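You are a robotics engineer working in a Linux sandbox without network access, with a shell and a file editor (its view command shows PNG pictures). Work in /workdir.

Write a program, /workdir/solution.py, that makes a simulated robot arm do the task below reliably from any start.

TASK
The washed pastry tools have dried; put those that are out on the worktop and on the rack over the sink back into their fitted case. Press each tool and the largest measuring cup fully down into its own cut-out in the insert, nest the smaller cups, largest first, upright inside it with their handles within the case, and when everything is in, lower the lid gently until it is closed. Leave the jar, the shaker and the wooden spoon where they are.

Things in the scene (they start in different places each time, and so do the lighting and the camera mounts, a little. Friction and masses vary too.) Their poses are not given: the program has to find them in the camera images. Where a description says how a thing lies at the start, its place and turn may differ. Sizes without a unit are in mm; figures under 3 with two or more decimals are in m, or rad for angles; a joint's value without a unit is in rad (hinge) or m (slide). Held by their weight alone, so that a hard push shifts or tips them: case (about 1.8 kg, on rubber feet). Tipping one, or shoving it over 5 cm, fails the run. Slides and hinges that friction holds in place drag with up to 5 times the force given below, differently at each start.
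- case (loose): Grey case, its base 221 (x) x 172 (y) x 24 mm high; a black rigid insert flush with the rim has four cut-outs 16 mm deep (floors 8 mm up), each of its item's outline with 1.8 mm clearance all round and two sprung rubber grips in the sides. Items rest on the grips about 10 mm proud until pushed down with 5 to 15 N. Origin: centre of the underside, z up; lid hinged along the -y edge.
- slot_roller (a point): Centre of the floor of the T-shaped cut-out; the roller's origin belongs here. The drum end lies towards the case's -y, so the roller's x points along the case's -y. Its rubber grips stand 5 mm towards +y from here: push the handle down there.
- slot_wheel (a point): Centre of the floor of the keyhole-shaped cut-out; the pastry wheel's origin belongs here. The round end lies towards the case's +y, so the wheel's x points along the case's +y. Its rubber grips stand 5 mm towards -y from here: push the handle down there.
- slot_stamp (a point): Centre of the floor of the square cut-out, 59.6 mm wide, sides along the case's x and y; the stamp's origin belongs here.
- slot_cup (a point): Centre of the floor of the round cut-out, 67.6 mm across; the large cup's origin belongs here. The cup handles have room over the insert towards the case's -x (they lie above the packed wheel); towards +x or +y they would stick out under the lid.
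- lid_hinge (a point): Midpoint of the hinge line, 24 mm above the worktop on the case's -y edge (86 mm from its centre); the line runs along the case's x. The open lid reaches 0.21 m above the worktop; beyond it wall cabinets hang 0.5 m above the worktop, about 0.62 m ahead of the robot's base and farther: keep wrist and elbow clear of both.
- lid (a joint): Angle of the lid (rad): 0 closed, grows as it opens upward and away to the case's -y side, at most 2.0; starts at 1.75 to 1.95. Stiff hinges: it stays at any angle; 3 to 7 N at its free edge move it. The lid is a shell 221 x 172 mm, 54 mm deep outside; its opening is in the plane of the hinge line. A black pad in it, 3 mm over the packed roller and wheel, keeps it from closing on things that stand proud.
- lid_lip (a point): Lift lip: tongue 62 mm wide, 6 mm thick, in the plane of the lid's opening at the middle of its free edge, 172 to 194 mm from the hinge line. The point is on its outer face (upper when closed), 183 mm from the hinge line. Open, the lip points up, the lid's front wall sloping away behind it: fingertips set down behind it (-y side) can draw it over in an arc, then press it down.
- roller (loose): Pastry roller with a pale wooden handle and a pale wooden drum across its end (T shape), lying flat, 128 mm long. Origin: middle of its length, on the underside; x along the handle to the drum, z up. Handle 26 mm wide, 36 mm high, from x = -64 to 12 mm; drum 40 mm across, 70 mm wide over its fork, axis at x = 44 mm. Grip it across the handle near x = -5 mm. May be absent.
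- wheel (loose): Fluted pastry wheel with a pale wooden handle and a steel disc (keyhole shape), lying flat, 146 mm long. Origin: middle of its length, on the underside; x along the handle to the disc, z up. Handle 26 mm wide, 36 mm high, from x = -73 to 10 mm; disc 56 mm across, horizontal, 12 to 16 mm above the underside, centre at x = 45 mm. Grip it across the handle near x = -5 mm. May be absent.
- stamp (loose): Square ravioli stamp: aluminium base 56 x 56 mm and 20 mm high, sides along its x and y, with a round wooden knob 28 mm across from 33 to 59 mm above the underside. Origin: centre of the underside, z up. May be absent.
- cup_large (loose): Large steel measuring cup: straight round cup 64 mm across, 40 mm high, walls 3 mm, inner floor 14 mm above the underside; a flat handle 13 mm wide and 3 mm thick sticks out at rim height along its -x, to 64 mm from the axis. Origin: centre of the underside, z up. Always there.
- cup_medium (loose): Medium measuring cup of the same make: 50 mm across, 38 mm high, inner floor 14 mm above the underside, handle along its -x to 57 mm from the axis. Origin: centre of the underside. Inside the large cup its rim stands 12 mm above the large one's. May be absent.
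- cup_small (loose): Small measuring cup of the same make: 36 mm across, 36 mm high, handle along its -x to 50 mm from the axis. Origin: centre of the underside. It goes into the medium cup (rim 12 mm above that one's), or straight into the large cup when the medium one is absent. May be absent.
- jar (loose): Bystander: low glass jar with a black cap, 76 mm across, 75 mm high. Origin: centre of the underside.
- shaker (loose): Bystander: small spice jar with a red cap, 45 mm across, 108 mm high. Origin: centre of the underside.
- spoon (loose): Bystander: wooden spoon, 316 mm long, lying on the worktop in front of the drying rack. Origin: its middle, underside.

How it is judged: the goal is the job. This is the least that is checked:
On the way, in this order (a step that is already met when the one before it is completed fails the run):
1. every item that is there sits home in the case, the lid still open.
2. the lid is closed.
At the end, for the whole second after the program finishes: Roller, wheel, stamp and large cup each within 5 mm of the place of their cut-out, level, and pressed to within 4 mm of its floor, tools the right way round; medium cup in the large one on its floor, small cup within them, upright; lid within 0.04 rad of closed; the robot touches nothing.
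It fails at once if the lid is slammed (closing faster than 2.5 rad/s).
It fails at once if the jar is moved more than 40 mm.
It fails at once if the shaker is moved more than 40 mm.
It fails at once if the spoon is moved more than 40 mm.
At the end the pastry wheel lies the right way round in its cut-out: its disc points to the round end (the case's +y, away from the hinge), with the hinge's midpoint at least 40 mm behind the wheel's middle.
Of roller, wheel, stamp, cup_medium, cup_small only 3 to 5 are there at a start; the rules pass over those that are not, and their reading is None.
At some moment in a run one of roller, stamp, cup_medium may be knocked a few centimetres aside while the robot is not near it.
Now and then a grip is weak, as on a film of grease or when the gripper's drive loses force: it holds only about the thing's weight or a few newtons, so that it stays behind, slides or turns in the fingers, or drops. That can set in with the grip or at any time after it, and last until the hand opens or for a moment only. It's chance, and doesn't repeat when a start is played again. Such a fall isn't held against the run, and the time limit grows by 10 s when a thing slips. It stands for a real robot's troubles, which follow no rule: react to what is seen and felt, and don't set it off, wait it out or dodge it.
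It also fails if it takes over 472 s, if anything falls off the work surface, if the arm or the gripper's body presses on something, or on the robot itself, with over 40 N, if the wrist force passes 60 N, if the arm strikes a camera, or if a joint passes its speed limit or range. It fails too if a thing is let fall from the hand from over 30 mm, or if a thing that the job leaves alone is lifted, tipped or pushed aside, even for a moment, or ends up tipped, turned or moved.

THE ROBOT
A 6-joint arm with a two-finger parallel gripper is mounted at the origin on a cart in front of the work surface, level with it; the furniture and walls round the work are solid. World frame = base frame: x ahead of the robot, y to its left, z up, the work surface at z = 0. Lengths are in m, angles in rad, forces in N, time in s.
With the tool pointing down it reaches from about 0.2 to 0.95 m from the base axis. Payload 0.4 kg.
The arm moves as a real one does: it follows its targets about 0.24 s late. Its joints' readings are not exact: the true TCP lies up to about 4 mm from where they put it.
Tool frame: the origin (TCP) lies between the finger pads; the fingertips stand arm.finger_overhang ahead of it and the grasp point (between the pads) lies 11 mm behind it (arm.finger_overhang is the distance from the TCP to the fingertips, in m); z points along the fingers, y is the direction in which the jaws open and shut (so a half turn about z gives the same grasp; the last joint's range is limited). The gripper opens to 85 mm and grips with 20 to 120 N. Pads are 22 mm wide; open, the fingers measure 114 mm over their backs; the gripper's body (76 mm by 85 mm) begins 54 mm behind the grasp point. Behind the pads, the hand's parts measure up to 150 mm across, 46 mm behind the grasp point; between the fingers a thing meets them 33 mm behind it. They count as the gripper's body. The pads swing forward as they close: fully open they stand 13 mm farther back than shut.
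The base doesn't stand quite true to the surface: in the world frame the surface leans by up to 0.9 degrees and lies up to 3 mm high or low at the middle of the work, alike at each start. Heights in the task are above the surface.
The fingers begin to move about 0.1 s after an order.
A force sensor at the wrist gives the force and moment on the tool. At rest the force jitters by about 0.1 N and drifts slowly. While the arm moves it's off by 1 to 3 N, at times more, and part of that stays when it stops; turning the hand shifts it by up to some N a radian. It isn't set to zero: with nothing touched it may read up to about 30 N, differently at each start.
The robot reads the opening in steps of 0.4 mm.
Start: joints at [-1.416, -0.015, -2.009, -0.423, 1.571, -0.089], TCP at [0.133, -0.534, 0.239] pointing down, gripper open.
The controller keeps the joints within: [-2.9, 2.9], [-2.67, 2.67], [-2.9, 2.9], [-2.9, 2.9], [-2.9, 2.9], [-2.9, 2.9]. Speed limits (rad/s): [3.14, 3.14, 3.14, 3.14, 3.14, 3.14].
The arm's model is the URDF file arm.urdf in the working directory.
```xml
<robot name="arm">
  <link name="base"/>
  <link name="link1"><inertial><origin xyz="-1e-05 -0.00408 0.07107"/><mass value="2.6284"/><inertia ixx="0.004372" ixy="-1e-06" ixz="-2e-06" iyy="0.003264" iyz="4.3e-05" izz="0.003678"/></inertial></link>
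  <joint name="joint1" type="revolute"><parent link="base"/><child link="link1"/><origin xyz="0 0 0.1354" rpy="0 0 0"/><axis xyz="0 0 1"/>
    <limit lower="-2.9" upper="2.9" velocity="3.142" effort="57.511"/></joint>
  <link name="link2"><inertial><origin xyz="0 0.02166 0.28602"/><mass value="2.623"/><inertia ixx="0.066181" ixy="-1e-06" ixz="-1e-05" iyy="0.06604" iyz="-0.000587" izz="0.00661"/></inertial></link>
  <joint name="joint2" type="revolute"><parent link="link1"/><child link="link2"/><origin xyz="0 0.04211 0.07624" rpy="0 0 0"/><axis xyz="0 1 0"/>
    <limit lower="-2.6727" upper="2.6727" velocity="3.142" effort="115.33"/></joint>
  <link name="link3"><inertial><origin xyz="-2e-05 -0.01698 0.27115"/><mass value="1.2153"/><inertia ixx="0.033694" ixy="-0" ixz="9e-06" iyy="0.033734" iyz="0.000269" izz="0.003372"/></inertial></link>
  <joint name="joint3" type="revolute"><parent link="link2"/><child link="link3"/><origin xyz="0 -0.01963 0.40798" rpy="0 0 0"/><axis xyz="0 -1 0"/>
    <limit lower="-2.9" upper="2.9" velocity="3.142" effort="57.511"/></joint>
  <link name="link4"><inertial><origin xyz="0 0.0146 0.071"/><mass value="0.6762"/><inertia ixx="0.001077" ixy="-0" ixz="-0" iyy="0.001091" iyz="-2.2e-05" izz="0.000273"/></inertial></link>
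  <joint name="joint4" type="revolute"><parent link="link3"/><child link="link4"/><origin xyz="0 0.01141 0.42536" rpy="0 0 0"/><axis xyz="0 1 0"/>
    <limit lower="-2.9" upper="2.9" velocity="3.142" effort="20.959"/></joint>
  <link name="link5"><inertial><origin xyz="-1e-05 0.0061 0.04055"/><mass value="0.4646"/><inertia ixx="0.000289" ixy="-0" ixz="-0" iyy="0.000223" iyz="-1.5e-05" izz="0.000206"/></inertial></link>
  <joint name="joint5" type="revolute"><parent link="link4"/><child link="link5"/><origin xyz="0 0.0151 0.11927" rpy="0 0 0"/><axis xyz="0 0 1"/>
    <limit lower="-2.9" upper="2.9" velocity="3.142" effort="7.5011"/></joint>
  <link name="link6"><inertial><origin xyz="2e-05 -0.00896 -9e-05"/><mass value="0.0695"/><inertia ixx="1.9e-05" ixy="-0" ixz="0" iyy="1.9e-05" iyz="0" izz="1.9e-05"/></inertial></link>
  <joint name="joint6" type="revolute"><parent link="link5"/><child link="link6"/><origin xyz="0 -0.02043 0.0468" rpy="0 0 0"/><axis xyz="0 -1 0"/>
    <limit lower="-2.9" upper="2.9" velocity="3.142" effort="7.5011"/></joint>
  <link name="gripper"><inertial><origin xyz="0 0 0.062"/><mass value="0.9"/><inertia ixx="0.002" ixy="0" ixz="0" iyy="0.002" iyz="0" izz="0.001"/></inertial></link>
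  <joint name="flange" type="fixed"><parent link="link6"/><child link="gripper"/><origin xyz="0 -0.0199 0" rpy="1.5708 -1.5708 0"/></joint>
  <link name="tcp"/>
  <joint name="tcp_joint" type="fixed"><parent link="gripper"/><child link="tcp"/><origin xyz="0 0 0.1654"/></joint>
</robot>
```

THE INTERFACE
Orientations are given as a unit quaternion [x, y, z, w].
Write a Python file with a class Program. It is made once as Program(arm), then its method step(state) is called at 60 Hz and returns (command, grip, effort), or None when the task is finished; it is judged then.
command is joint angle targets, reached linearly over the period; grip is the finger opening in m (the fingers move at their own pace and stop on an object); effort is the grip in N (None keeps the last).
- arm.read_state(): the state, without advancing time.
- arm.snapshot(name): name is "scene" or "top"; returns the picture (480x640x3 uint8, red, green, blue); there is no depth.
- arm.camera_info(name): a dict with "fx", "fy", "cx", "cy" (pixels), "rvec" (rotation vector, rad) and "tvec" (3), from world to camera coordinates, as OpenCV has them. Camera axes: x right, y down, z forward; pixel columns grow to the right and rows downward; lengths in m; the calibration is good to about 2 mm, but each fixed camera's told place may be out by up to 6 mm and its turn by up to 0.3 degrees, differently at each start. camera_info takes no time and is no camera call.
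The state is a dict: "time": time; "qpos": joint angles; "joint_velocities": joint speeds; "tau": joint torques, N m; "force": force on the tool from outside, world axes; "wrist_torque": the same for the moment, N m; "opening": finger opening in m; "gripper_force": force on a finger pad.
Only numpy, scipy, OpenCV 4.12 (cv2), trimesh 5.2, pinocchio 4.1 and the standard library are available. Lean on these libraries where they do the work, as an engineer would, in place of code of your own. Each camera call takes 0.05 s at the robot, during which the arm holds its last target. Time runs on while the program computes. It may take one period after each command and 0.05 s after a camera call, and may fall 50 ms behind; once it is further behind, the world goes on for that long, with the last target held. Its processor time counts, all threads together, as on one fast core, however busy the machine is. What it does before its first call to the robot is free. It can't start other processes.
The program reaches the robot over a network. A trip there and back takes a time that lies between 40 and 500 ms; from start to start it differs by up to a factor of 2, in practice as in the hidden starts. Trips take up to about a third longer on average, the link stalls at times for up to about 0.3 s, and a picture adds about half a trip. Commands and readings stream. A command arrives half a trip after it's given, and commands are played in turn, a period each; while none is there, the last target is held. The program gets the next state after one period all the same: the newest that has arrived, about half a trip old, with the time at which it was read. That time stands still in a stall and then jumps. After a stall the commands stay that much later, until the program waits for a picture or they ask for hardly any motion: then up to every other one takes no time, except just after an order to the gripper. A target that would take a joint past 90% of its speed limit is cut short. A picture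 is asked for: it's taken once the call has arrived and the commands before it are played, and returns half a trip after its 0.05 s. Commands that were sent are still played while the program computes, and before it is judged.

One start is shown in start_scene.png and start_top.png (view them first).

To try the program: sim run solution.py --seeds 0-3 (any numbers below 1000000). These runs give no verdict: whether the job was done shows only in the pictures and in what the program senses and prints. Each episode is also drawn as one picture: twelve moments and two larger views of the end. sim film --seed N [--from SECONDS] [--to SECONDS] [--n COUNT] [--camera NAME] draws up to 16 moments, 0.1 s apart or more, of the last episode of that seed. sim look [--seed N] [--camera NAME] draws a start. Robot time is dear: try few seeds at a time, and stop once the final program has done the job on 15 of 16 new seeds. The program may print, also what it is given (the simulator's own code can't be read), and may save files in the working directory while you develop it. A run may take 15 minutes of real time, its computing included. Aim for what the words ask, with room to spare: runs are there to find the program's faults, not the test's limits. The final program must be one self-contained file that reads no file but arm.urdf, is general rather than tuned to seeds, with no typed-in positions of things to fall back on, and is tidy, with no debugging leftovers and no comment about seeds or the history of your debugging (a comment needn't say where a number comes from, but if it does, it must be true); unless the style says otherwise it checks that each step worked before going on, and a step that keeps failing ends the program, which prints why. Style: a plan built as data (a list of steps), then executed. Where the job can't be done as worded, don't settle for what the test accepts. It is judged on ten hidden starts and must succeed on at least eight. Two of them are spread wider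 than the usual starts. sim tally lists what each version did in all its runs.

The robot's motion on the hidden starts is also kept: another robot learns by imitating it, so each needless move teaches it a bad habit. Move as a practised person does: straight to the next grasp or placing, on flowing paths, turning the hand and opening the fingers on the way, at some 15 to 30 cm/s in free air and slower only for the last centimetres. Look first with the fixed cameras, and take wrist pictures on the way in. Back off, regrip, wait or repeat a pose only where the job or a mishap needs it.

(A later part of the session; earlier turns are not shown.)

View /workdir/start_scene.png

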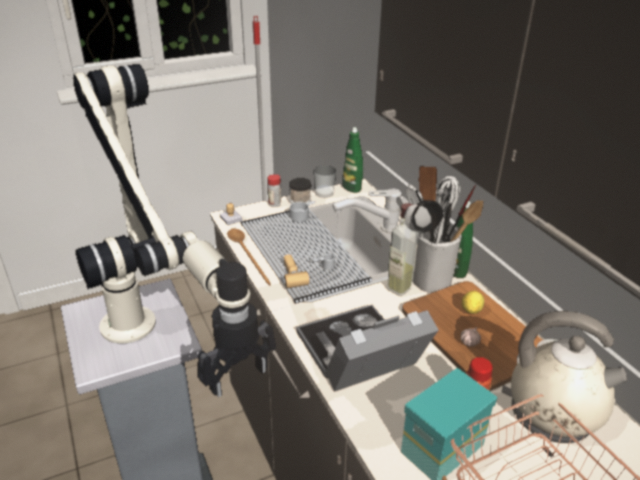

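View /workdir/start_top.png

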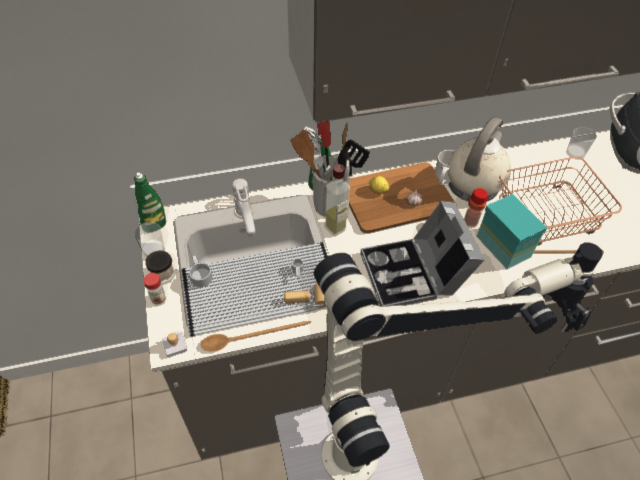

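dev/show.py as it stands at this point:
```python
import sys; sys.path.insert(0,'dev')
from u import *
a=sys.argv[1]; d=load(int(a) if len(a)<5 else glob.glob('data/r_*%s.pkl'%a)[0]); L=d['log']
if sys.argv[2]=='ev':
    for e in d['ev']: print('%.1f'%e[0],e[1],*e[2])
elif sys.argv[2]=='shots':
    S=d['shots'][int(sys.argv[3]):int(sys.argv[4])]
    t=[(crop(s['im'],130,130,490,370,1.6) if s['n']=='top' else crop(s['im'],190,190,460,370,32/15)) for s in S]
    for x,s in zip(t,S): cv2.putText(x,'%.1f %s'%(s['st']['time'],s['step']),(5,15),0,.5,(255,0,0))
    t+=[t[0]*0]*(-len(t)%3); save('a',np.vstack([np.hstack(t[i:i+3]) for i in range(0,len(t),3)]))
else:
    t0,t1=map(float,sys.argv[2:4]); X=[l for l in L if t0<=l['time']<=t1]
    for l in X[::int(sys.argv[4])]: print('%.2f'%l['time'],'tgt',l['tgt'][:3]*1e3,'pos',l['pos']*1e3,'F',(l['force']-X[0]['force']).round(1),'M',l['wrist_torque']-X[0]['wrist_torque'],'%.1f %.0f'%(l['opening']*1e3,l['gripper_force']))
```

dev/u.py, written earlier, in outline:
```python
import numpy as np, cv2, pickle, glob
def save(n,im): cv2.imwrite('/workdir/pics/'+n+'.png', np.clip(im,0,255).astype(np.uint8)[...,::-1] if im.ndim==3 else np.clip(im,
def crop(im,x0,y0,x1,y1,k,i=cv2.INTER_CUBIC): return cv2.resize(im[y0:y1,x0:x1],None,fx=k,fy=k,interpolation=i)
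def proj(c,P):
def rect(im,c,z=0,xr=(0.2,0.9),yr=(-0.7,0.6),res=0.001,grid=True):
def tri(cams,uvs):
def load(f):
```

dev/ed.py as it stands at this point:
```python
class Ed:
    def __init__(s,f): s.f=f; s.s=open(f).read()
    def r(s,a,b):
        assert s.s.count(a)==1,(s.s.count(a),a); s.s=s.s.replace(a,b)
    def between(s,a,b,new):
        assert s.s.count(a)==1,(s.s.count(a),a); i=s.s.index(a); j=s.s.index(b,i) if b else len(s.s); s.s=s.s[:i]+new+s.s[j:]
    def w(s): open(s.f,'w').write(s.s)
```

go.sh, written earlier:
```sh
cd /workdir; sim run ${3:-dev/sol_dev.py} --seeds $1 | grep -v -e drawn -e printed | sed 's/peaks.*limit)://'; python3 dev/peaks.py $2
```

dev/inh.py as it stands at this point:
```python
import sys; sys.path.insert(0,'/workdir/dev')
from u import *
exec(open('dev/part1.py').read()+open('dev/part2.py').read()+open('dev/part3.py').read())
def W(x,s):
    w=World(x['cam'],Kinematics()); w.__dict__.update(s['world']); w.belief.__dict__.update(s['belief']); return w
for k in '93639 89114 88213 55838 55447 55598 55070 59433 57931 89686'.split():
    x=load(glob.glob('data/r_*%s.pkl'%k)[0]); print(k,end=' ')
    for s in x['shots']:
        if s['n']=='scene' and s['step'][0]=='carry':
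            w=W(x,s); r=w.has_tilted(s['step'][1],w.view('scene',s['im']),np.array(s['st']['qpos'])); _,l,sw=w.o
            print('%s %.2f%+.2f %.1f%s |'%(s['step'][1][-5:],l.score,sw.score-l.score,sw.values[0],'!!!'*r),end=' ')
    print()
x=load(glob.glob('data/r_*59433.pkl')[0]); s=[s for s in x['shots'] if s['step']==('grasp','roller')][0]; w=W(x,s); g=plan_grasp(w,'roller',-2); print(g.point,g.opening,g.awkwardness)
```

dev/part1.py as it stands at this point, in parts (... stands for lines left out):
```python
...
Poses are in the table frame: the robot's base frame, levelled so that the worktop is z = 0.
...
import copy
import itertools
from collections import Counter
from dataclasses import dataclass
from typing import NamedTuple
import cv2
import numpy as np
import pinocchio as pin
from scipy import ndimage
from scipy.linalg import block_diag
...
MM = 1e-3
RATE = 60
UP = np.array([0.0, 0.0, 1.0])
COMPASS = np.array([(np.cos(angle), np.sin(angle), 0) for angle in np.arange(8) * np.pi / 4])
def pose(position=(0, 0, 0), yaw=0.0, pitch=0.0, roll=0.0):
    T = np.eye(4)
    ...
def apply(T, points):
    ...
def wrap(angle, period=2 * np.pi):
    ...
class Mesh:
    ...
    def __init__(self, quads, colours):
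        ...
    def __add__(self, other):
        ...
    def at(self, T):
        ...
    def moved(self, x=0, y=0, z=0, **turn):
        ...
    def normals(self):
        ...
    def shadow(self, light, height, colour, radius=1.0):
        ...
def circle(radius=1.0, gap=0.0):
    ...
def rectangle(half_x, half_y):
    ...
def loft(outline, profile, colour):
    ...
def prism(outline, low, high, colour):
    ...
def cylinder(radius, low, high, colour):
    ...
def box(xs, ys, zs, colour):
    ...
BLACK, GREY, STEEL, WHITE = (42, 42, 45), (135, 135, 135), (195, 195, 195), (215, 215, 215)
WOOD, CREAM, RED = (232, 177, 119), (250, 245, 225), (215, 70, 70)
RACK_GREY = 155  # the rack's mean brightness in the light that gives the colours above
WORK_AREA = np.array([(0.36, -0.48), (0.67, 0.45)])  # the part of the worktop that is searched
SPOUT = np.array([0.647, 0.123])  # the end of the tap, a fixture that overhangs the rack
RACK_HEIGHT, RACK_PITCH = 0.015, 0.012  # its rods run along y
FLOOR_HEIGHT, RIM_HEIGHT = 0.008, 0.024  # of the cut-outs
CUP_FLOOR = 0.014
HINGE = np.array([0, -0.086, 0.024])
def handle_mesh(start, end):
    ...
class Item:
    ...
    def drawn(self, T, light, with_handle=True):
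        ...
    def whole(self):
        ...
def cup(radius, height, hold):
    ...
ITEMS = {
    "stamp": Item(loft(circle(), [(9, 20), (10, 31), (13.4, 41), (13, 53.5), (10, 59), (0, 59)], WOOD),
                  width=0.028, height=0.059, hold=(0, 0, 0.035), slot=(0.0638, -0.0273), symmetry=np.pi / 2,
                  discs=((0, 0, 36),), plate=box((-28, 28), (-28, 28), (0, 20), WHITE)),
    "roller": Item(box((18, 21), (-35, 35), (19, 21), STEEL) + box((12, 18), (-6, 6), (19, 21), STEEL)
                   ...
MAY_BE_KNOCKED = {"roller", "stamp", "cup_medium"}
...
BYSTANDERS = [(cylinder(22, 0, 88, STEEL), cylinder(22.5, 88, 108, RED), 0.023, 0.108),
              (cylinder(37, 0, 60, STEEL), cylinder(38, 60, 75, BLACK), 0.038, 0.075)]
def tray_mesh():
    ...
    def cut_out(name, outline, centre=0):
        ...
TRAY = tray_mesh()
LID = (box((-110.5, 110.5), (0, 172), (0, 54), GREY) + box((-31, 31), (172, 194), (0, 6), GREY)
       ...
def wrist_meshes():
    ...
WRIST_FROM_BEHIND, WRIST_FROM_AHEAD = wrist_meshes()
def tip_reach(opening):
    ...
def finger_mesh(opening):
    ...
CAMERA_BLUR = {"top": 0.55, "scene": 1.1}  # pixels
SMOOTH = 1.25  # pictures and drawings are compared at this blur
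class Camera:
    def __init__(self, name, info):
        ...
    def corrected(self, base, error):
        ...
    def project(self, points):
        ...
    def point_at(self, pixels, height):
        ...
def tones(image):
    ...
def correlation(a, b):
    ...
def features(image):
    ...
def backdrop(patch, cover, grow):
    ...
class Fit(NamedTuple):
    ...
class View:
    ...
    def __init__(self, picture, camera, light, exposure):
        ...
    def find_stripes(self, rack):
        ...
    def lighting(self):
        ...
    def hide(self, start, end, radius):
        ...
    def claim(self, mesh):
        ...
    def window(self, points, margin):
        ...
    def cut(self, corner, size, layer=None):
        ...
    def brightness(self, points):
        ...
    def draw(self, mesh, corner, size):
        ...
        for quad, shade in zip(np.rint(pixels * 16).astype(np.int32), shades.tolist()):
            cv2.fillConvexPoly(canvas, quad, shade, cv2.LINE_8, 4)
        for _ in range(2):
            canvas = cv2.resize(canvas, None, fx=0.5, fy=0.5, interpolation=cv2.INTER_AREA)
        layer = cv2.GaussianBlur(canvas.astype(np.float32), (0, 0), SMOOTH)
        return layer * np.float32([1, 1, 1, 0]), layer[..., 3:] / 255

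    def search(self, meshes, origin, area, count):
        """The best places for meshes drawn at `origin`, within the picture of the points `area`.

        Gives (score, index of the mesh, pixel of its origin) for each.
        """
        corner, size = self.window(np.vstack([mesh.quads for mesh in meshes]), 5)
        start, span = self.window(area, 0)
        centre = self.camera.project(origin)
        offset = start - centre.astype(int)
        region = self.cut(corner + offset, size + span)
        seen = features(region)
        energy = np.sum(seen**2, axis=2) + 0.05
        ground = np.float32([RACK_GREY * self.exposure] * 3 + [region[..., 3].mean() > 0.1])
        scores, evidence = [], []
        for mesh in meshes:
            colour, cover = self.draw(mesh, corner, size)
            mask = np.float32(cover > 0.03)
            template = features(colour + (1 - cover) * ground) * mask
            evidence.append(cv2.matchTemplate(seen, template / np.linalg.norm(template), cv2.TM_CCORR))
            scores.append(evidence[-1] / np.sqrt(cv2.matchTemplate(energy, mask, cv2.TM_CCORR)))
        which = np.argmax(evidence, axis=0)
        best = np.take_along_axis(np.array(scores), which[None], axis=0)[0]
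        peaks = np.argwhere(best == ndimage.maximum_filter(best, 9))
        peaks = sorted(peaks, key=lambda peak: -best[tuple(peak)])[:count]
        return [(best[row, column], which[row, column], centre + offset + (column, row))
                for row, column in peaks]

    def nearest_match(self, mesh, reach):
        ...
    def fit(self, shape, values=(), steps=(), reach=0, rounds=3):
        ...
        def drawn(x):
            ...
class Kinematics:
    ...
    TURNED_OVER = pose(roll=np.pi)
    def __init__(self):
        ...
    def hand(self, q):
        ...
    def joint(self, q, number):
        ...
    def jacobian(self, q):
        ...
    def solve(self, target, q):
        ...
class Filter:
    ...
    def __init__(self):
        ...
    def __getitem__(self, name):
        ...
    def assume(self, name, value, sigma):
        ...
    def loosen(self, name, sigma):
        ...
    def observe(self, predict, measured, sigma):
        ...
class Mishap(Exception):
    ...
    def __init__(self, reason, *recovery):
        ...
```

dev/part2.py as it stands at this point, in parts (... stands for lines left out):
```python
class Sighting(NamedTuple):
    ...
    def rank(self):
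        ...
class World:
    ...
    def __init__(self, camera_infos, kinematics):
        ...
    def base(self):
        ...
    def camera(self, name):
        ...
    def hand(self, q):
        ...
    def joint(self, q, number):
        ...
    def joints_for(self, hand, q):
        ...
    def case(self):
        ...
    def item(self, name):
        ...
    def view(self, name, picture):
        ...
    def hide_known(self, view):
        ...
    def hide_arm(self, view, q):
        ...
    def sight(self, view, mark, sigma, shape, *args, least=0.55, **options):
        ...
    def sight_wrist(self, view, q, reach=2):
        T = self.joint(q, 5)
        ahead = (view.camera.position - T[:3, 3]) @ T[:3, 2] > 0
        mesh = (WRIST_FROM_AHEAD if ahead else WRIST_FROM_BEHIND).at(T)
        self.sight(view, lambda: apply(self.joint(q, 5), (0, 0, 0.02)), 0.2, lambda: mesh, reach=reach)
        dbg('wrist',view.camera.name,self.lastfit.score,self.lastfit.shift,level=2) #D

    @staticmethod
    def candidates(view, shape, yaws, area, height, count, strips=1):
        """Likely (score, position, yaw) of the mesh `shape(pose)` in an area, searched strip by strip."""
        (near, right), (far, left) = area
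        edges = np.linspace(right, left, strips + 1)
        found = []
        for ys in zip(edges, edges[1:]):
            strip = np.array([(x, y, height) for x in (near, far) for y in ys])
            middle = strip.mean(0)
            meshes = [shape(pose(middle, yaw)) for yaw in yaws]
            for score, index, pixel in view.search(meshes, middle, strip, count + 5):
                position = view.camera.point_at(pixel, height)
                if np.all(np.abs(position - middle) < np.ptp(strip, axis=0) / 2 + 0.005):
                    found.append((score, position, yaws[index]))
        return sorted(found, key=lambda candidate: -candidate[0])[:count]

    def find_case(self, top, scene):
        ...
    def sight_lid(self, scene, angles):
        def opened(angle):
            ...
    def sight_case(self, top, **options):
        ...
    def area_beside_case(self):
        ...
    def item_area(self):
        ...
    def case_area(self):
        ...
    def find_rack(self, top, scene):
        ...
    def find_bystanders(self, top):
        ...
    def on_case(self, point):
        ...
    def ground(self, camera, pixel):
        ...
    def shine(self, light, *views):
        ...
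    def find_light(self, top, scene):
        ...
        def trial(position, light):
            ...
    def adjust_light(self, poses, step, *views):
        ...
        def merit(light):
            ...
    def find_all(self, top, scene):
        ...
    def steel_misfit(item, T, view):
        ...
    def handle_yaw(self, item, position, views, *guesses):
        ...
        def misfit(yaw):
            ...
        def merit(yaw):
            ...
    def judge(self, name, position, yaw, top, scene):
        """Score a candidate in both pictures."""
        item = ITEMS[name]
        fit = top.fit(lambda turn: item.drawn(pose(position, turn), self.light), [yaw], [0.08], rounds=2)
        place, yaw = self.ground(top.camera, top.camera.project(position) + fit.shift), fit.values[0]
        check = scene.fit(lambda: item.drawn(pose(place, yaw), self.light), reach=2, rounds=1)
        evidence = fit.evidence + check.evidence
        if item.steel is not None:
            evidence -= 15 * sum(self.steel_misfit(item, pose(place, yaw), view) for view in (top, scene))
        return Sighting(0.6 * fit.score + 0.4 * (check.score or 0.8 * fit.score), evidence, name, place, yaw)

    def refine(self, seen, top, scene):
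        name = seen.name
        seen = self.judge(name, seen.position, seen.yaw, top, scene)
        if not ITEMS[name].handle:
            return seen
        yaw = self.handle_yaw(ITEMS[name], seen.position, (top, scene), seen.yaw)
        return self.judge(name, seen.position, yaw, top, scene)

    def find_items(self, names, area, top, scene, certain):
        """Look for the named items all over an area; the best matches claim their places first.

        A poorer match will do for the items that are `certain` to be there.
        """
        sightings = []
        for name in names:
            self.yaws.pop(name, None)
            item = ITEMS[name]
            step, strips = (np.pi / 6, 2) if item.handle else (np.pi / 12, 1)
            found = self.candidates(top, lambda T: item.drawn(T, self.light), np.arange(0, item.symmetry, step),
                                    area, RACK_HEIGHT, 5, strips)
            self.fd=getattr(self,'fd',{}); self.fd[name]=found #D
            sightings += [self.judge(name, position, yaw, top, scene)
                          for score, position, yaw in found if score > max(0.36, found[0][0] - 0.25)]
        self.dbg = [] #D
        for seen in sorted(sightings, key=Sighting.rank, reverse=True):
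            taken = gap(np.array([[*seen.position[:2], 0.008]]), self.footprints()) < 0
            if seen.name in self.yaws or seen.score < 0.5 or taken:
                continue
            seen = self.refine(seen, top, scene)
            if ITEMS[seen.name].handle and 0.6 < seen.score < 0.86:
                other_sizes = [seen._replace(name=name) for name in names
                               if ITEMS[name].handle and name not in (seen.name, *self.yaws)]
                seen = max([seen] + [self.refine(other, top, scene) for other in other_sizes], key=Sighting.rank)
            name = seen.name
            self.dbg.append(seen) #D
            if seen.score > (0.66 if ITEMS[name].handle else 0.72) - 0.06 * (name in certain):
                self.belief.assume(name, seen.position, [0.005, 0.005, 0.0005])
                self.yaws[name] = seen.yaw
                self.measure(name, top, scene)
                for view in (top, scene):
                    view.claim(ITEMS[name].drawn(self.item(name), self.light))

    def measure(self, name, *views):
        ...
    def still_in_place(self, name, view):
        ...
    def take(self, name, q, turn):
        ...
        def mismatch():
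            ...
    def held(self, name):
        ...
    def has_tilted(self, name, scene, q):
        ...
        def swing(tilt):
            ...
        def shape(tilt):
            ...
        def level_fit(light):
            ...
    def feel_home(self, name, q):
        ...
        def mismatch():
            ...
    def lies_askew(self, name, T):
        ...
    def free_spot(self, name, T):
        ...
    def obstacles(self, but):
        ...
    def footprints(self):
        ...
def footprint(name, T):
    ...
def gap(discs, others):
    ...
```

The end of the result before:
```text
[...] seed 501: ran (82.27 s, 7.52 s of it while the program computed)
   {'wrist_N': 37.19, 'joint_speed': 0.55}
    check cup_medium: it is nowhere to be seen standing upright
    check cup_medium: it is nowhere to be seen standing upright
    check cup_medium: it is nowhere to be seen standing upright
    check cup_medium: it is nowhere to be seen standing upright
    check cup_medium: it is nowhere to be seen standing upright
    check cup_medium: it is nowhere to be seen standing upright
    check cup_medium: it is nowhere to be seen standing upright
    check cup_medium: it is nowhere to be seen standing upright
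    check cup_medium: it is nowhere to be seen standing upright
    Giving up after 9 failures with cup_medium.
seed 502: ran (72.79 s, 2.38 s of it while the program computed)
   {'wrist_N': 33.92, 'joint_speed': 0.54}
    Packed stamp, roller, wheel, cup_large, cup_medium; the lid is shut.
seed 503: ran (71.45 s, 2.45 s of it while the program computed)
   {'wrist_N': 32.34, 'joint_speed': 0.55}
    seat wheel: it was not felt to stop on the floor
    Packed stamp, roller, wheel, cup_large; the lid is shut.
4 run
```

```bash
cd /workdir && cp pics/film_*_501.png pics/a.png; sim tally | tail -2
```

View /workdir/pics/a.png

```text
version 24, dev/sol_inject.py: 1 runs, on seeds 406; peak wrist force 38 N, highest fall 1 mm, largest shift of a thing to be left alone 0 mm
version 25, solution.py as it stands: 4 runs, on seeds 500-503; peak wrist force 37 N, highest fall 0 mm, largest shift of a thing to be left alone 0 mm
```

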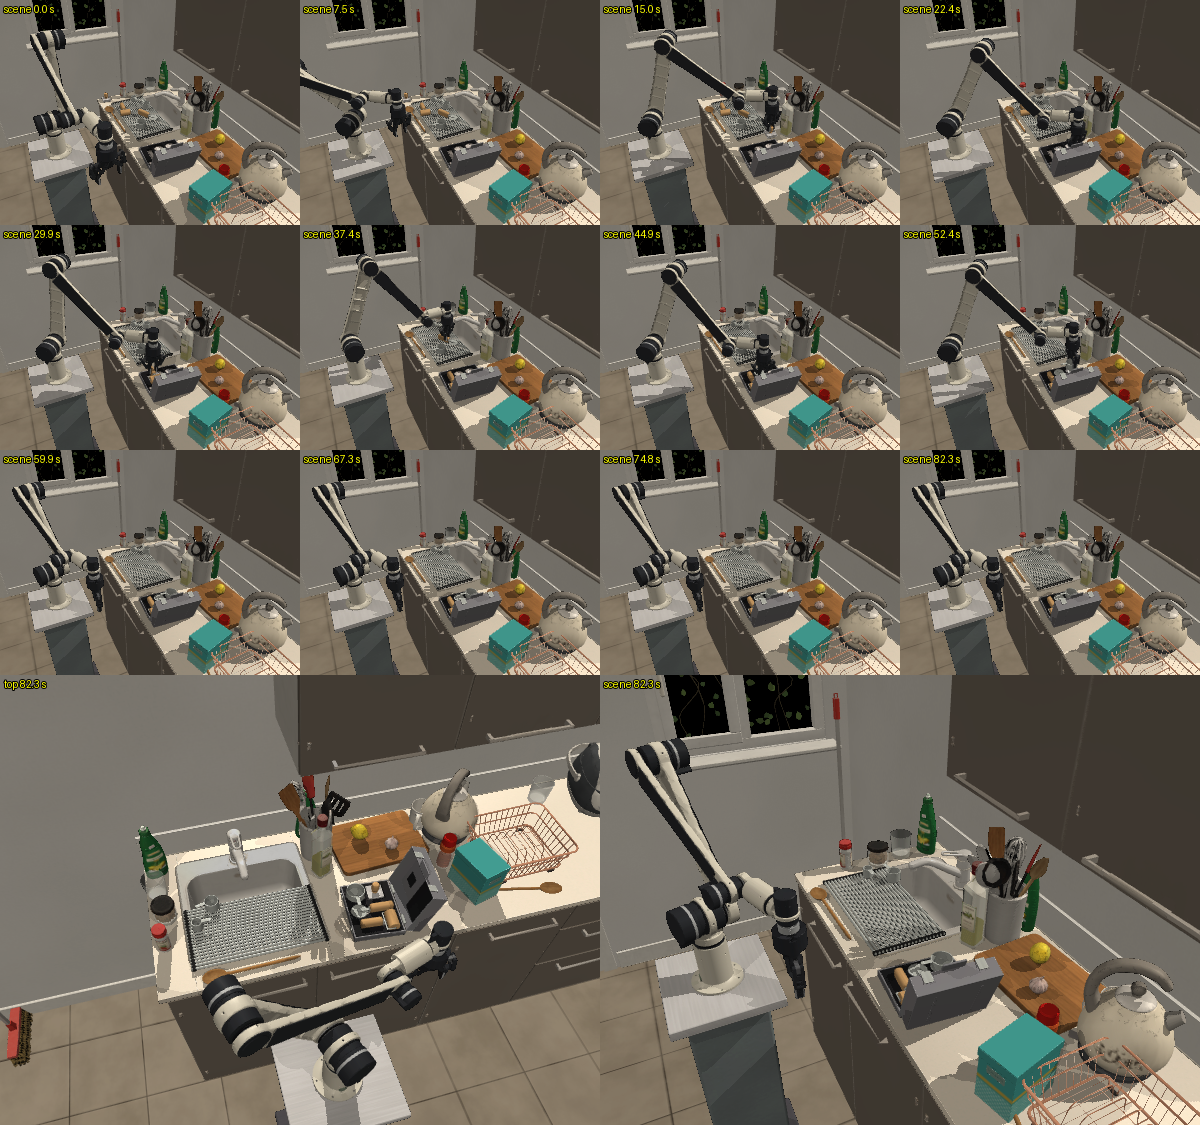

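```bash
cd /workdir && cat dev/sol_dev.py - > dev/sol_look.py <<'E'

Job.TRIES=2
E
sh dev/go.sh 501 1 dev/sol_look.py | cut -c1-400; python3 dev/show.py -1 ev | grep -e "measured cup" -e "still cup" | cut -c1-130; python3 - <<'E'
import sys; sys.path.insert(0,'/workdir/dev')
from u import *
d=load(-1); S=d['shots']
save('a',np.vstack([np.hstack([crop(a['im'],150,205,290,315,5),crop(b['im'],230,170,370,280,5)]) for a,b in (S[:2],S[-2:])]))
E
```

View /workdir/pics/a.png

```text
seed 501: ran (64.19 s, 3.86 s of it while the program computed)
   {'wrist_N': 38.0, 'joint_speed': 0.55}
    data/r_17992285789748.pkl
    1.3 case [ 0.505 -0.276 -0.   ] -0.088 1.929 [ 1.457 -0.057] [('roller', 0.9), ('wheel', 0.9), ('stamp', 0.8), ('cup_small', 0.86), ('cup_medium', 0.83), ('cup_large', 0.78)]
    19.7 pressed stamp -0.948 [-3.165  1.473 19.226] 9.011 [  5. -12.   0.]
    19.9 KNOCK {'cup_medium'} []
    33.0 pressed roller -0.671 [-3.052  2.841 19.147] 8.138 [ 2. -7.  0.]
    45.2 pressed wheel -0.066 [-6.324  3.212 19.07 ] 7.617 [ 6.  8. -0.]
    55.4 pressed cup_large -0.838 [-7.36   3.675 19.291] 7.158 [  6. -17.   0.]
    58.1 again [('cup_small', 0.86, array([0.58 , 0.305, 0.015]))]
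    58.1 again []
    58.1 MISHAP
    check cup_medium: it is nowhere to be seen standing upright
    60.8 again [('cup_small', 0.86, array([0.58 , 0.305, 0.015]))]
    60.8 again []
    60.8 MISHAP
    check cup_medium: it is nowhere to be seen standing upright
    Giving up after 2 failures with cup_medium.
1 run
89748 [('seat', 'stamp', 24), ('seat', 'oller', 37), ('seat', 'wheel', 25), ('seat', 'large', 26)]
1.3 94 measured cup_small [581.26 306.07  14.95] [(0.85, 1.558), (0.89, 1.597)]
1.3 94 measured cup_medium [621.03 187.86  15.11] [(0.84, 4.954), (0.81, 4.882)]
1.3 94 measured cup_large [499.38   1.45  14.98] [(0.83, 0.224), (0.7, 0.239)]
1.3 94 still cup_medium top 0.8421874344348907 0.8428011834621429 [ 0.   -0.21]
19.9 831 still cup_medium top -0.06721926480531693 0.8428011834621429 [0.36 0.41]
19.9 831 still cup_medium scene 0.234200119972229 0.8050797879695892 [-0.63  0.26]
19.9 831 still cup_small top 0.8141093850135803 0.8460462987422943 [-0.25  0.12]
19.9 831 still cup_medium top -0.06721926480531693 0.8428011834621429 [0.36 0.41]
19.9 831 still cup_large top 0.8184928894042969 0.8309491276741028 [-0.09 -0.05]
58.1 2766 measured cup_small [580.14 305.08  14.91] [(0.84, 1.574), (0.89, 1.598)]
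60.8 2808 measured cup_small [580.12 305.07  14.94] [(0.84, 1.574), (0.89, 1.597)]
```

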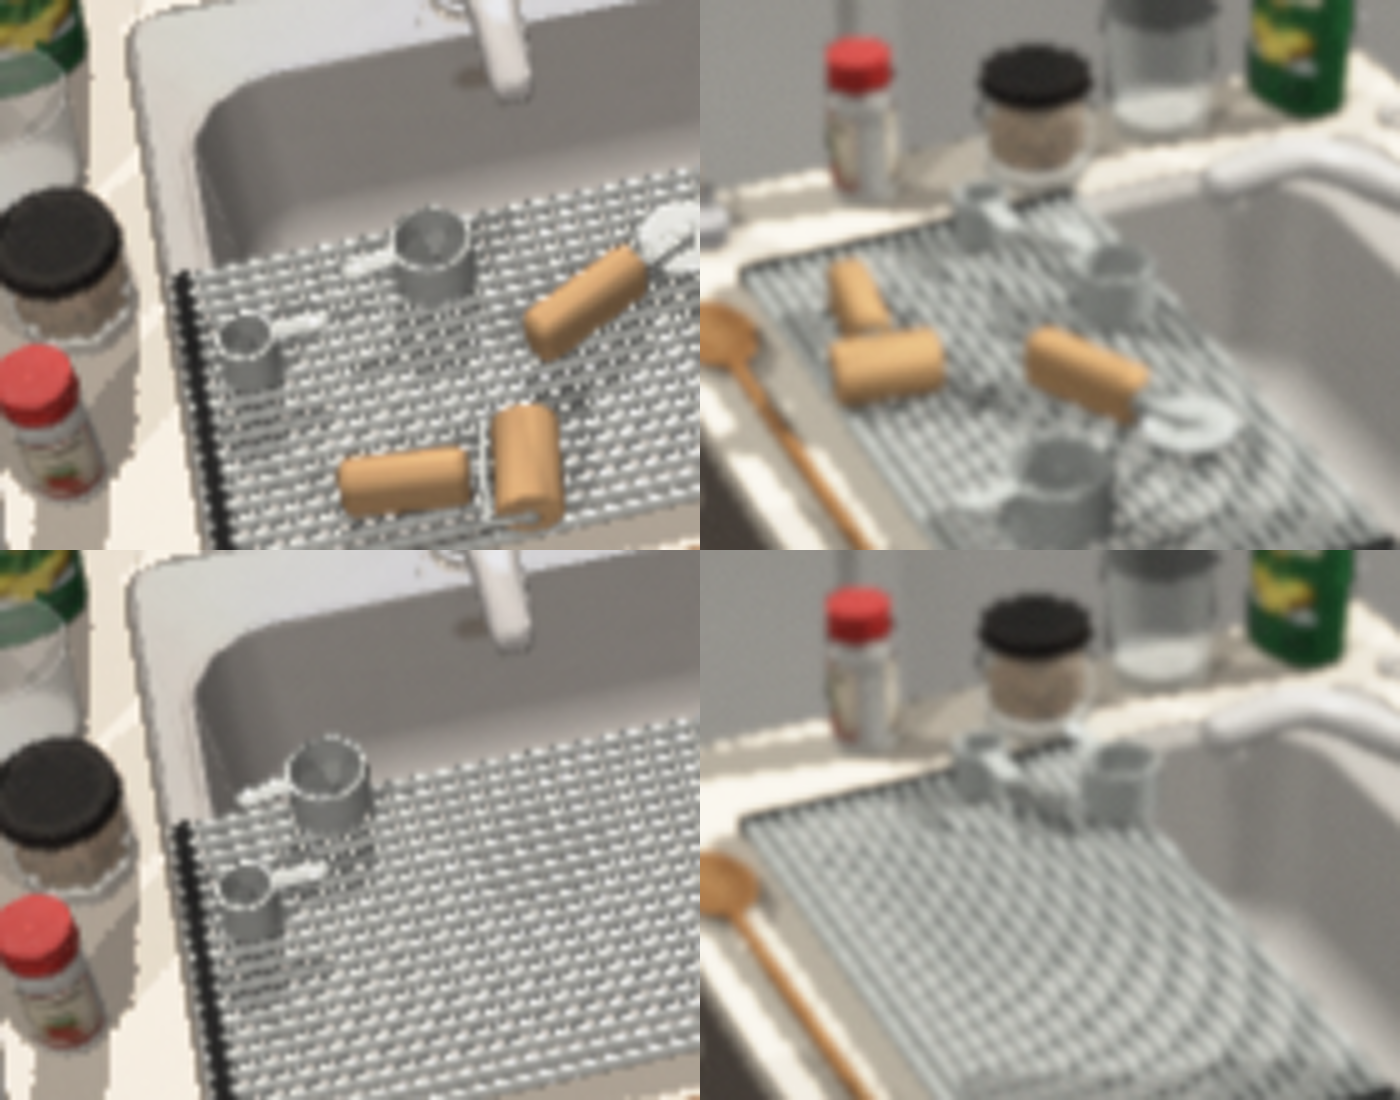

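```bash
cd /workdir && cat > dev/t501.py <<'E'
import sys,time; sys.path.insert(0,'/workdir/dev')
from u import *
exec(open('dev/part1.py').read()+open('dev/part2.py').read())
x=load(glob.glob('data/r_*89748.pkl')[0]); S=x['shots'][-2:]; s=S[0]
w=World(x['cam'],Kinematics()); w.__dict__.update(s['world']); w.belief.__dict__.update(s['belief'])
V=[w.view(s['n'],s['im']) for s in S]
t=time.process_time(); w.find_items(['cup_medium','cup_small'],w.item_area(),*V,certain=['cup_medium','cup_small']); print(time.process_time()-t,w.dbg); print(w.fd['cup_medium'])
for dx in (-.006,0,.006):
  for dy in (-.006,0,.006): print(w.refine(Sighting(0,0,'cup_medium',np.array([.645+dx,.243+dy,.015]),5),*V))
E
python3 dev/t501.py
```

```text
0.6419851970000001 [Sighting(score=0.8608950197696686, evidence=np.float64(27.829731794401543), name='cup_small', position=array([0.58, 0.31, 0.01]), yaw=np.float64(1.5723804392264733))]
[(np.float32(0.35729846), array([ 0.61, -0.08,  0.02]), np.float64(0.0)), (np.float32(0.33706716), array([0.65, 0.24, 0.01]), np.float64(0.0)), (np.float32(0.33405364), array([0.55, 0.28, 0.02]), np.float64(2.617993877991494)), (np.float32(0.2683297), array([0.54, 0.3 , 0.01]), np.float64(3.665191429188092)), (np.float32(0.26740494), array([0.58, 0.23, 0.01]), np.float64(4.71238898038469))]
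Sighting(score=0.7164613306522369, evidence=np.float64(25.52681202902862), name='cup_medium', position=array([0.65, 0.24, 0.01]), yaw=np.float64(4.775831599020949))
Sighting(score=0.7961964666843414, evidence=np.float64(28.371233066932252), name='cup_medium', position=array([0.65, 0.24, 0.01]), yaw=np.float64(4.853766095597471))
Sighting(score=0.6905214548110962, evidence=np.float64(24.545895264934607), name='cup_medium', position=array([0.65, 0.25, 0.01]), yaw=np.float64(4.758516406180712))
Sighting(score=0.8175849556922913, evidence=np.float64(29.09390613633904), name='cup_medium', position=array([0.65, 0.24, 0.01]), yaw=np.float64(4.893892015202647))
Sighting(score=0.8195642113685608, evidence=np.float64(28.93476082707969), name='cup_medium', position=array([0.65, 0.25, 0.02]), yaw=np.float64(4.9268549556296914))
Sighting(score=0.821308720111847, evidence=np.float64(28.928143768837064), name='cup_medium', position=array([0.65, 0.25, 0.01]), yaw=np.float64(4.926803618638063))
Sighting(score=0.8194232165813446, evidence=np.float64(28.938866096047146), name='cup_medium', position=array([0.65, 0.25, 0.01]), yaw=np.float64(4.9209088369094065))
Sighting(score=0.821202564239502, evidence=np.float64(28.862886400230103), name='cup_medium', position=array([0.65, 0.25, 0.01]), yaw=np.float64(4.928213751029915))
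Sighting(score=0.8220424115657806, evidence=np.float64(28.94232522526426), name='cup_medium', position=array([0.65, 0.25, 0.01]), yaw=np.float64(4.927624843585684))
```

```bash
cd /workdir && python3 - <<'E'
import sys; sys.path.insert(0,'dev')
from ed import Ed
e=Ed('dev/part1.py')
e.r("def search(self, meshes, origin, area, count):","def search(self, meshes, origin, area, count, ground):")
e.r('''        Gives (score, index of the mesh, pixel of its origin) for each.
''','''        Gives (score, index of the mesh, pixel of its origin) for each. The meshes are drawn on the
        colour `ground`, or on the rack's if that is None.
''')
e.r("        ground = np.float32([RACK","        if ground is None:\n            ground = np.float32([RACK")
e.w()
e=Ed('dev/part2.py')
e.r("count, strips=1):","count, strips=1, ground=None):"); e.r("count + 5)","count + 5, ground)")
e.between("            item = ITEMS[name]\n            step, strips","        self.dbg = [] #D",'''            sightings += [self.judge(name, position, yaw, top, scene)
                          for position, yaw in self.likely_places(name, area, top, 0.2 if name in certain else 0.33)]
''')
e.r('''    def refine(self''','''    def likely_places(self, name, area, top, least):
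        """(position, yaw) at which the picture resembles the item, with a score of at `least`."""
        item = ITEMS[name]
        step, strips = (np.pi / 6, 2) if item.handle else (np.pi / 12, 1)
        sought = top, lambda T: item.drawn(T, self.light), np.arange(0, item.symmetry, step)
        found = self.candidates(*sought, area, RACK_HEIGHT, 5, strips)
        if item.handle:  # a cup at the rack's far edge is seen against the sink
            (_, right), (far, left) = self.rack
            beyond = top.camera.project(np.linspace((far + 0.04, right, 0), (far + 0.04, left, 0), 20)).astype(int)
            sink = np.median(top.image[beyond[:, 1], beyond[:, 0]], axis=0)
            found += self.candidates(*sought, ((far - 0.04, right), (far, left)), RACK_HEIGHT, 1, strips, sink)
        self.fd=getattr(self,'fd',{}); self.fd[name]=found #D
        least = max([least] + [score - 0.25 for score, _, _ in found])
        return [(position, yaw) for score, position, yaw in found if score > least]

    def refine(self''')
e.r("seen.score < 0.5 or taken","seen.score < 0.45 or taken")
e.w()
E
python3 dev/t501.py | head -2; echo 93639 89114 88213 55838 55447 55598 55070 43227 43964 89686 60628 17309 27196 37202 89748 > dev/starts.txt; rm data/starts.pk; python3 dev/tperc.py
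```

```text
1.2055844189999998 [Sighting(score=0.8251178145408631, evidence=np.float64(29.75759041537817), name='cup_medium', position=array([0.65, 0.25, 0.01]), yaw=np.float64(4.92773151848887)), Sighting(score=0.860478436946869, evidence=np.float64(27.794965787029394), name='cup_small', position=array([0.58, 0.31, 0.01]), yaw=np.float64(1.5721082459204117))]
[(np.float32(0.35729846), array([ 0.61, -0.08,  0.02]), np.float64(0.0)), (np.float32(0.33706716), array([0.65, 0.24, 0.01]), np.float64(0.0)), (np.float32(0.33405364), array([0.55, 0.28, 0.02]), np.float64(2.617993877991494)), (np.float32(0.2683297), array([0.54, 0.3 , 0.01]), np.float64(3.665191429188092)), (np.float32(0.26740494), array([0.58, 0.23, 0.01]), np.float64(4.71238898038469)), (np.float32(0.35802945), array([0.65, 0.24, 0.01]), np.float64(4.71238898038469))]
0 4.3 [0.7 0.7] S+0.91 R+0.93 W- l+0.85 m- s+0.88 
1 4.3 [-0.  -0.1] S+0.93 R+0.91 W+0.84 l+0.94 m+0.92 s+0.90 
2 3.6 [-0. -0.] S+0.94 R+0.90 W+0.93 l+0.90 m+0.91 s+0.92 
3 4.2 [-0.1 -0.1] S+0.91 R+0.92 W- l+0.88 m- s+0.84 
4 3.1 [-0.  -0.2] S- R-0.04 W+0.89 l+0.94 m+0.92 s+0.92 
5 4.2 [0.2 0. ] S+0.91 R-0.19 W+0.83 l+0.86 m+0.86 s- 
6 4.0 [-0.1  0.1] S+0.94 R+0.92 W- l+0.93 m+0.88 s+0.88 
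7 4.2 [ 0.1 -0.1] S+0.95 R+0.92 W+0.93 l+0.93 m+0.92 s+0.90 
8 3.4 [-0.1 -0.1] S+0.94 R+0.88 W+0.92 l+0.92 m+0.84 s+0.86(0.9mm 2.73) 
9 4.7 [-0.4 -1. ] S+0.90 R-0.49 W-0.66 l+0.84(0.4mm 0.39) m+0.84 s+0.79 
10 4.1 [-0.   0.1] S- R+0.92 W+0.90 l+0.93 m- s+0.88 
11 4.2 [ 0.1 -0.3] S+0.94 R+0.92 W+0.91 l+0.90 m- s+0.89 
12 3.7 [0.4 1.2] S- R+0.91 W+0.90 l+0.84 m+0.85 s-0.43 
13 3.8 [0.2 0. ] S+0.93 R- W+0.89 l+0.95 m+0.93 s- 
14 3.9 [-0.2  0.1] S+0.94 R+0.91 W+0.92 l+0.91 m- s- 
15 4.4 [1.1 0.1] S+0.78 R-0.29 W+0.91 l+0.87 m+0.86 s- 
16 4.1 [ 0.1 -0.2] S+0.94 R+0.91 W- l+0.93 m+0.90 s-0.50 
17 4.1 [-0.1 -0.1] S- R+0.92 W+0.89 l+0.91 m+0.87 s+0.90 
18 4.2 [ 0.2 -0.1] S+0.94 R+0.92 W+0.90 l+0.94 m+0.91 s+0.93 
19 4.2 [ 0.1 -0.6] S+0.93 R-0.19 W+0.89 l+0.90 m- s+0.82 
20 3.5 [-0.  -0.1] S+0.95 R+0.87 W+0.93 l+0.92 m+0.90 s+0.89 
21 4.1 [ 0.2 -0.1] S- R+0.91 W- l+0.88 m+0.89 s+0.91 
22 4.4 [ 0.1 -0.4] S+0.93 R+0.92 W+0.89 l+0.88 m+0.90 s+0.88 
23 3.4 [ 0.1 -0.2] S+0.89 R+0.90 W+0.90 l+0.91 m- s- 
24 4.3 [0.  0.2] S+0.94 R+0.91 W+0.93 l+0.92 m+0.90 s+0.90 
25 4.1 [ 0.2 -0.2] S+0.91 R+0.91 W- l+0.91 m- s+0.89 
26 4.1 [-0.1 -0.1] S+0.96 R+0.86 W- l+0.92 m+0.89 s- 
27 4.6 [0.1 0.6] S+0.93 R+0.92 W+0.87 l+0.89 m-0.51 s+0.84 
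28 4.2 [0.  0.1] S+0.91 R-0.30 W+0.93 l+0.94 m+0.94 s+0.92 
29 3.8 [0.1 0. ] S+0.92 R+0.89 W+0.92 l+0.94 m+0.90 s+0.92 
30 4.0 [-0.  -0.1] S- R+0.91 W+0.91 l+0.92 m- s+0.89 
31 4.0 [0. 0.] S+0.94 R+0.92 W+0.90 l+0.92 m-0.53 s+0.89 
32 4.4 [-0.   0.1] S+0.93 R+0.91 W+0.88 l+0.91 m- s+0.88 
33 3.6 [-0.1 -0.2] S+0.93 R+0.92 W+0.93 l+0.86 m-0.47 s+0.86 
34 3.3 [0.2 0. ] S+0.95 R+0.93 W+0.86 l+0.92 m+0.93 s+0.91 
35 4.1 [0.3 0.1] S- R+0.89 W+0.89 l+0.86 m+0.88 s-0.53 
36 4.4 [-0.  -0.2] S+0.96 R+0.92 W+0.87 l+0.93 m- s+0.93 
37 3.6 [0.3 0.2] S- R+0.91 W-0.47 l+0.90 m+0.92 s+0.89 
38 3.4 [0.  0.2] S- R+0.89 W+0.90 l+0.93 m+0.92 s-0.47 
39 4.3 [-0.  -0.1] S- R+0.93 W+0.86 l+0.93 m+0.86 s+0.90 
40 4.1 [-0.   0.1] S+0.95 R- W+0.92 l+0.94 m+0.94 s+0.88 
41 3.8 [-0.8  0.3] S+0.94 R+0.88 W+0.90 l+0.88 m+0.88 s+0.85 
42 4.4 [ 0.1 -0.6] S+0.90 R+0.90 W+0.84 l+0.83 m+0.89 s+0.88 
43 8.7 [-1.1  0.2] S+0.84 R+0.90 W+0.86 l+0.68(18.1mm 0.55) m+0.75!!! s+0.73!!! 
44 3.8 [0. 0.] S- R-0.17 W+0.92 l+0.91 m+0.90 s+0.92 
45 3.6 [0.7 0.4] S+0.89 R-0.39 W+0.94 l+0.91 m- s+0.88 
46 4.3 [0.2 0. ] S+0.91 R+0.87 W+0.90 l+0.93 m+0.89 s+0.91 
47 4.0 [-0.   0.1] S+0.92 R- W+0.86 l+0.94 m+0.94 s+0.91 
48 3.3 [0.1 0.3] S- R+0.90 W+0.90 l+0.90 m+0.88 s+0.90 
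49 5.0 [ 1.5 -0.1] S+0.80 R+0.90 W+0.90 l+0.78 m+0.83 s+0.86
```

```bash
cd /workdir && python3 - <<'E'
import sys; sys.path.insert(0,'dev')
from ed import Ed
e=Ed('dev/part1.py')
e.r("count, ground):","count):")
e.r(''' for each. The meshes are drawn on the
        colour `ground`, or on the rack's if that is None.
''',''' for each.
''')
e.r("        if ground is None:\n            ground =","        ground =")
e.r('''        energy = np.sum(seen**2, axis=2) + 0.05
''','''        energy = np.sum(seen**2, axis=2) + 0.05
        seen[self.cut(corner + offset, size + span, self.hidden) > 0] = 0
''')
e.w()
e=Ed('dev/part2.py')
e.r(", ground=None):","):"); e.r("count + 5, ground)","count + 5)")
e.between("    def likely_places","    def refine",'''    def likely_places(self, name, area, top):
        """(position, yaw) at which the picture somewhat resembles the item."""
        item = ITEMS[name]
        step, strips, least = (np.pi / 6, 2, 0.22) if item.handle else (np.pi / 12, 1, 0.33)
        found = self.candidates(top, lambda T: item.drawn(T, self.light), np.arange(0, item.symmetry, step),
                                area, RACK_HEIGHT, 5, strips)
        self.fd=getattr(self,'fd',{}); self.fd[name]=found #D
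        return [(position, yaw) for score, position, yaw in found if score > max(least, found[0][0] - 0.25)]

''')
e.between("        sightings = []\n","        for seen in sorted",'''        for name in names:
            self.yaws.pop(name, None)
        for name, view in itertools.product(self.yaws, (top, scene)):
            view.claim(ITEMS[name].drawn(self.item(name), self.light))
        self.dbg = [] #D
        for cups in (False, True):  # the wooden tools first, as they are the easier to see
            sightings = [self.judge(name, *place, top, scene) for name in names if bool(ITEMS[name].handle) == cups
                         for place in self.likely_places(name, area, top)]
            self.accept_best(sightings, names, top, scene, certain)

    def accept_best(self, sightings, names, top, scene, certain):
''')
e.w()
E
python3 dev/t501.py | head -2;  python3 dev/tperc.py | grep -e '(' -e '!' -e '+0.[67]' -e '-0.[56][0-9]'; sed 's/x\[.shots.\]\[-2:\]/[s for s in x["shots"] if s["step"]==("check","roller")]/; s/,.cup_small.//g' dev/t501.py | python3 - | head -2
```

```text
1.1092143470000002 [Sighting(score=0.8608950197696686, evidence=np.float64(27.829731794401543), name='cup_small', position=array([0.58, 0.31, 0.01]), yaw=np.float64(1.5723804392264733)), Sighting(score=0.8222836613655091, evidence=np.float64(28.96376258356922), name='cup_medium', position=array([0.65, 0.25, 0.01]), yaw=np.float64(4.9273810080275435))]
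[(np.float32(0.35729846), array([ 0.61, -0.08,  0.02]), np.float64(0.0)), (np.float32(0.33706716), array([0.65, 0.24, 0.01]), np.float64(0.0)), (np.float32(0.33405364), array([0.55, 0.28, 0.02]), np.float64(2.617993877991494)), (np.float32(0.2683297), array([0.54, 0.3 , 0.01]), np.float64(3.665191429188092)), (np.float32(0.26740494), array([0.58, 0.23, 0.01]), np.float64(4.71238898038469))]
8 4.0 [-0.1 -0.1] S+0.94 R+0.88 W+0.92 l+0.92 m+0.84 s+0.86(0.9mm 2.73) 
9 4.6 [-0.4 -1. ] S+0.90 R-0.50 W-0.66 l+0.84(0.4mm 0.39) m+0.84 s+0.79 
15 4.0 [1.1 0.1] S+0.78 R-0.30 W+0.91 l+0.87 m+0.86 s-0.44 
16 3.1 [ 0.1 -0.2] S+0.94 R+0.91 W- l+0.93 m+0.90 s-0.50 
23 3.0 [ 0.1 -0.2] S+0.89 R+0.90 W+0.90 l+0.91 m- s-0.50 
27 4.0 [0.1 0.6] S+0.93 R+0.92 W+0.87 l+0.90 m-0.51 s+0.83 
28 3.0 [0.  0.1] S+0.91 R-0.50 W+0.93 l+0.94 m+0.94 s+0.92 
31 2.9 [0. 0.] S+0.94 R+0.92 W+0.90 l+0.92 m-0.53 s+0.88 
35 2.9 [0.3 0.1] S- R+0.89 W+0.89 l+0.86 m+0.87 s-0.52 
43 8.4 [-1.1  0.2] S+0.84 R+0.90 W+0.86 l+0.68(18.1mm 0.54) m+0.76!!! s+0.73!!! 
49 4.5 [ 1.5 -0.1] S+0.80 R+0.90 W+0.90 l+0.78 m+0.83 s+0.87 
0.5993593269999999 [Sighting(score=0.8076920509338379, evidence=np.float64(27.44094838159786), name='cup_medium', position=array([0.65, 0.25, 0.01]), yaw=np.float64(4.928490047410748))]
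[(np.float32(0.32266557), array([0.65, 0.24, 0.02]), np.float64(3.665191429188092)), (np.float32(0.30356967), array([ 0.61, -0.08,  0.01]), np.float64(0.0)), (np.float32(0.2539436), array([ 0.47, -0.08,  0.01]), np.float64(0.0)), (np.float32(0.24193251), array([0.53, 0.39, 0.01]), np.float64(0.0))]
```

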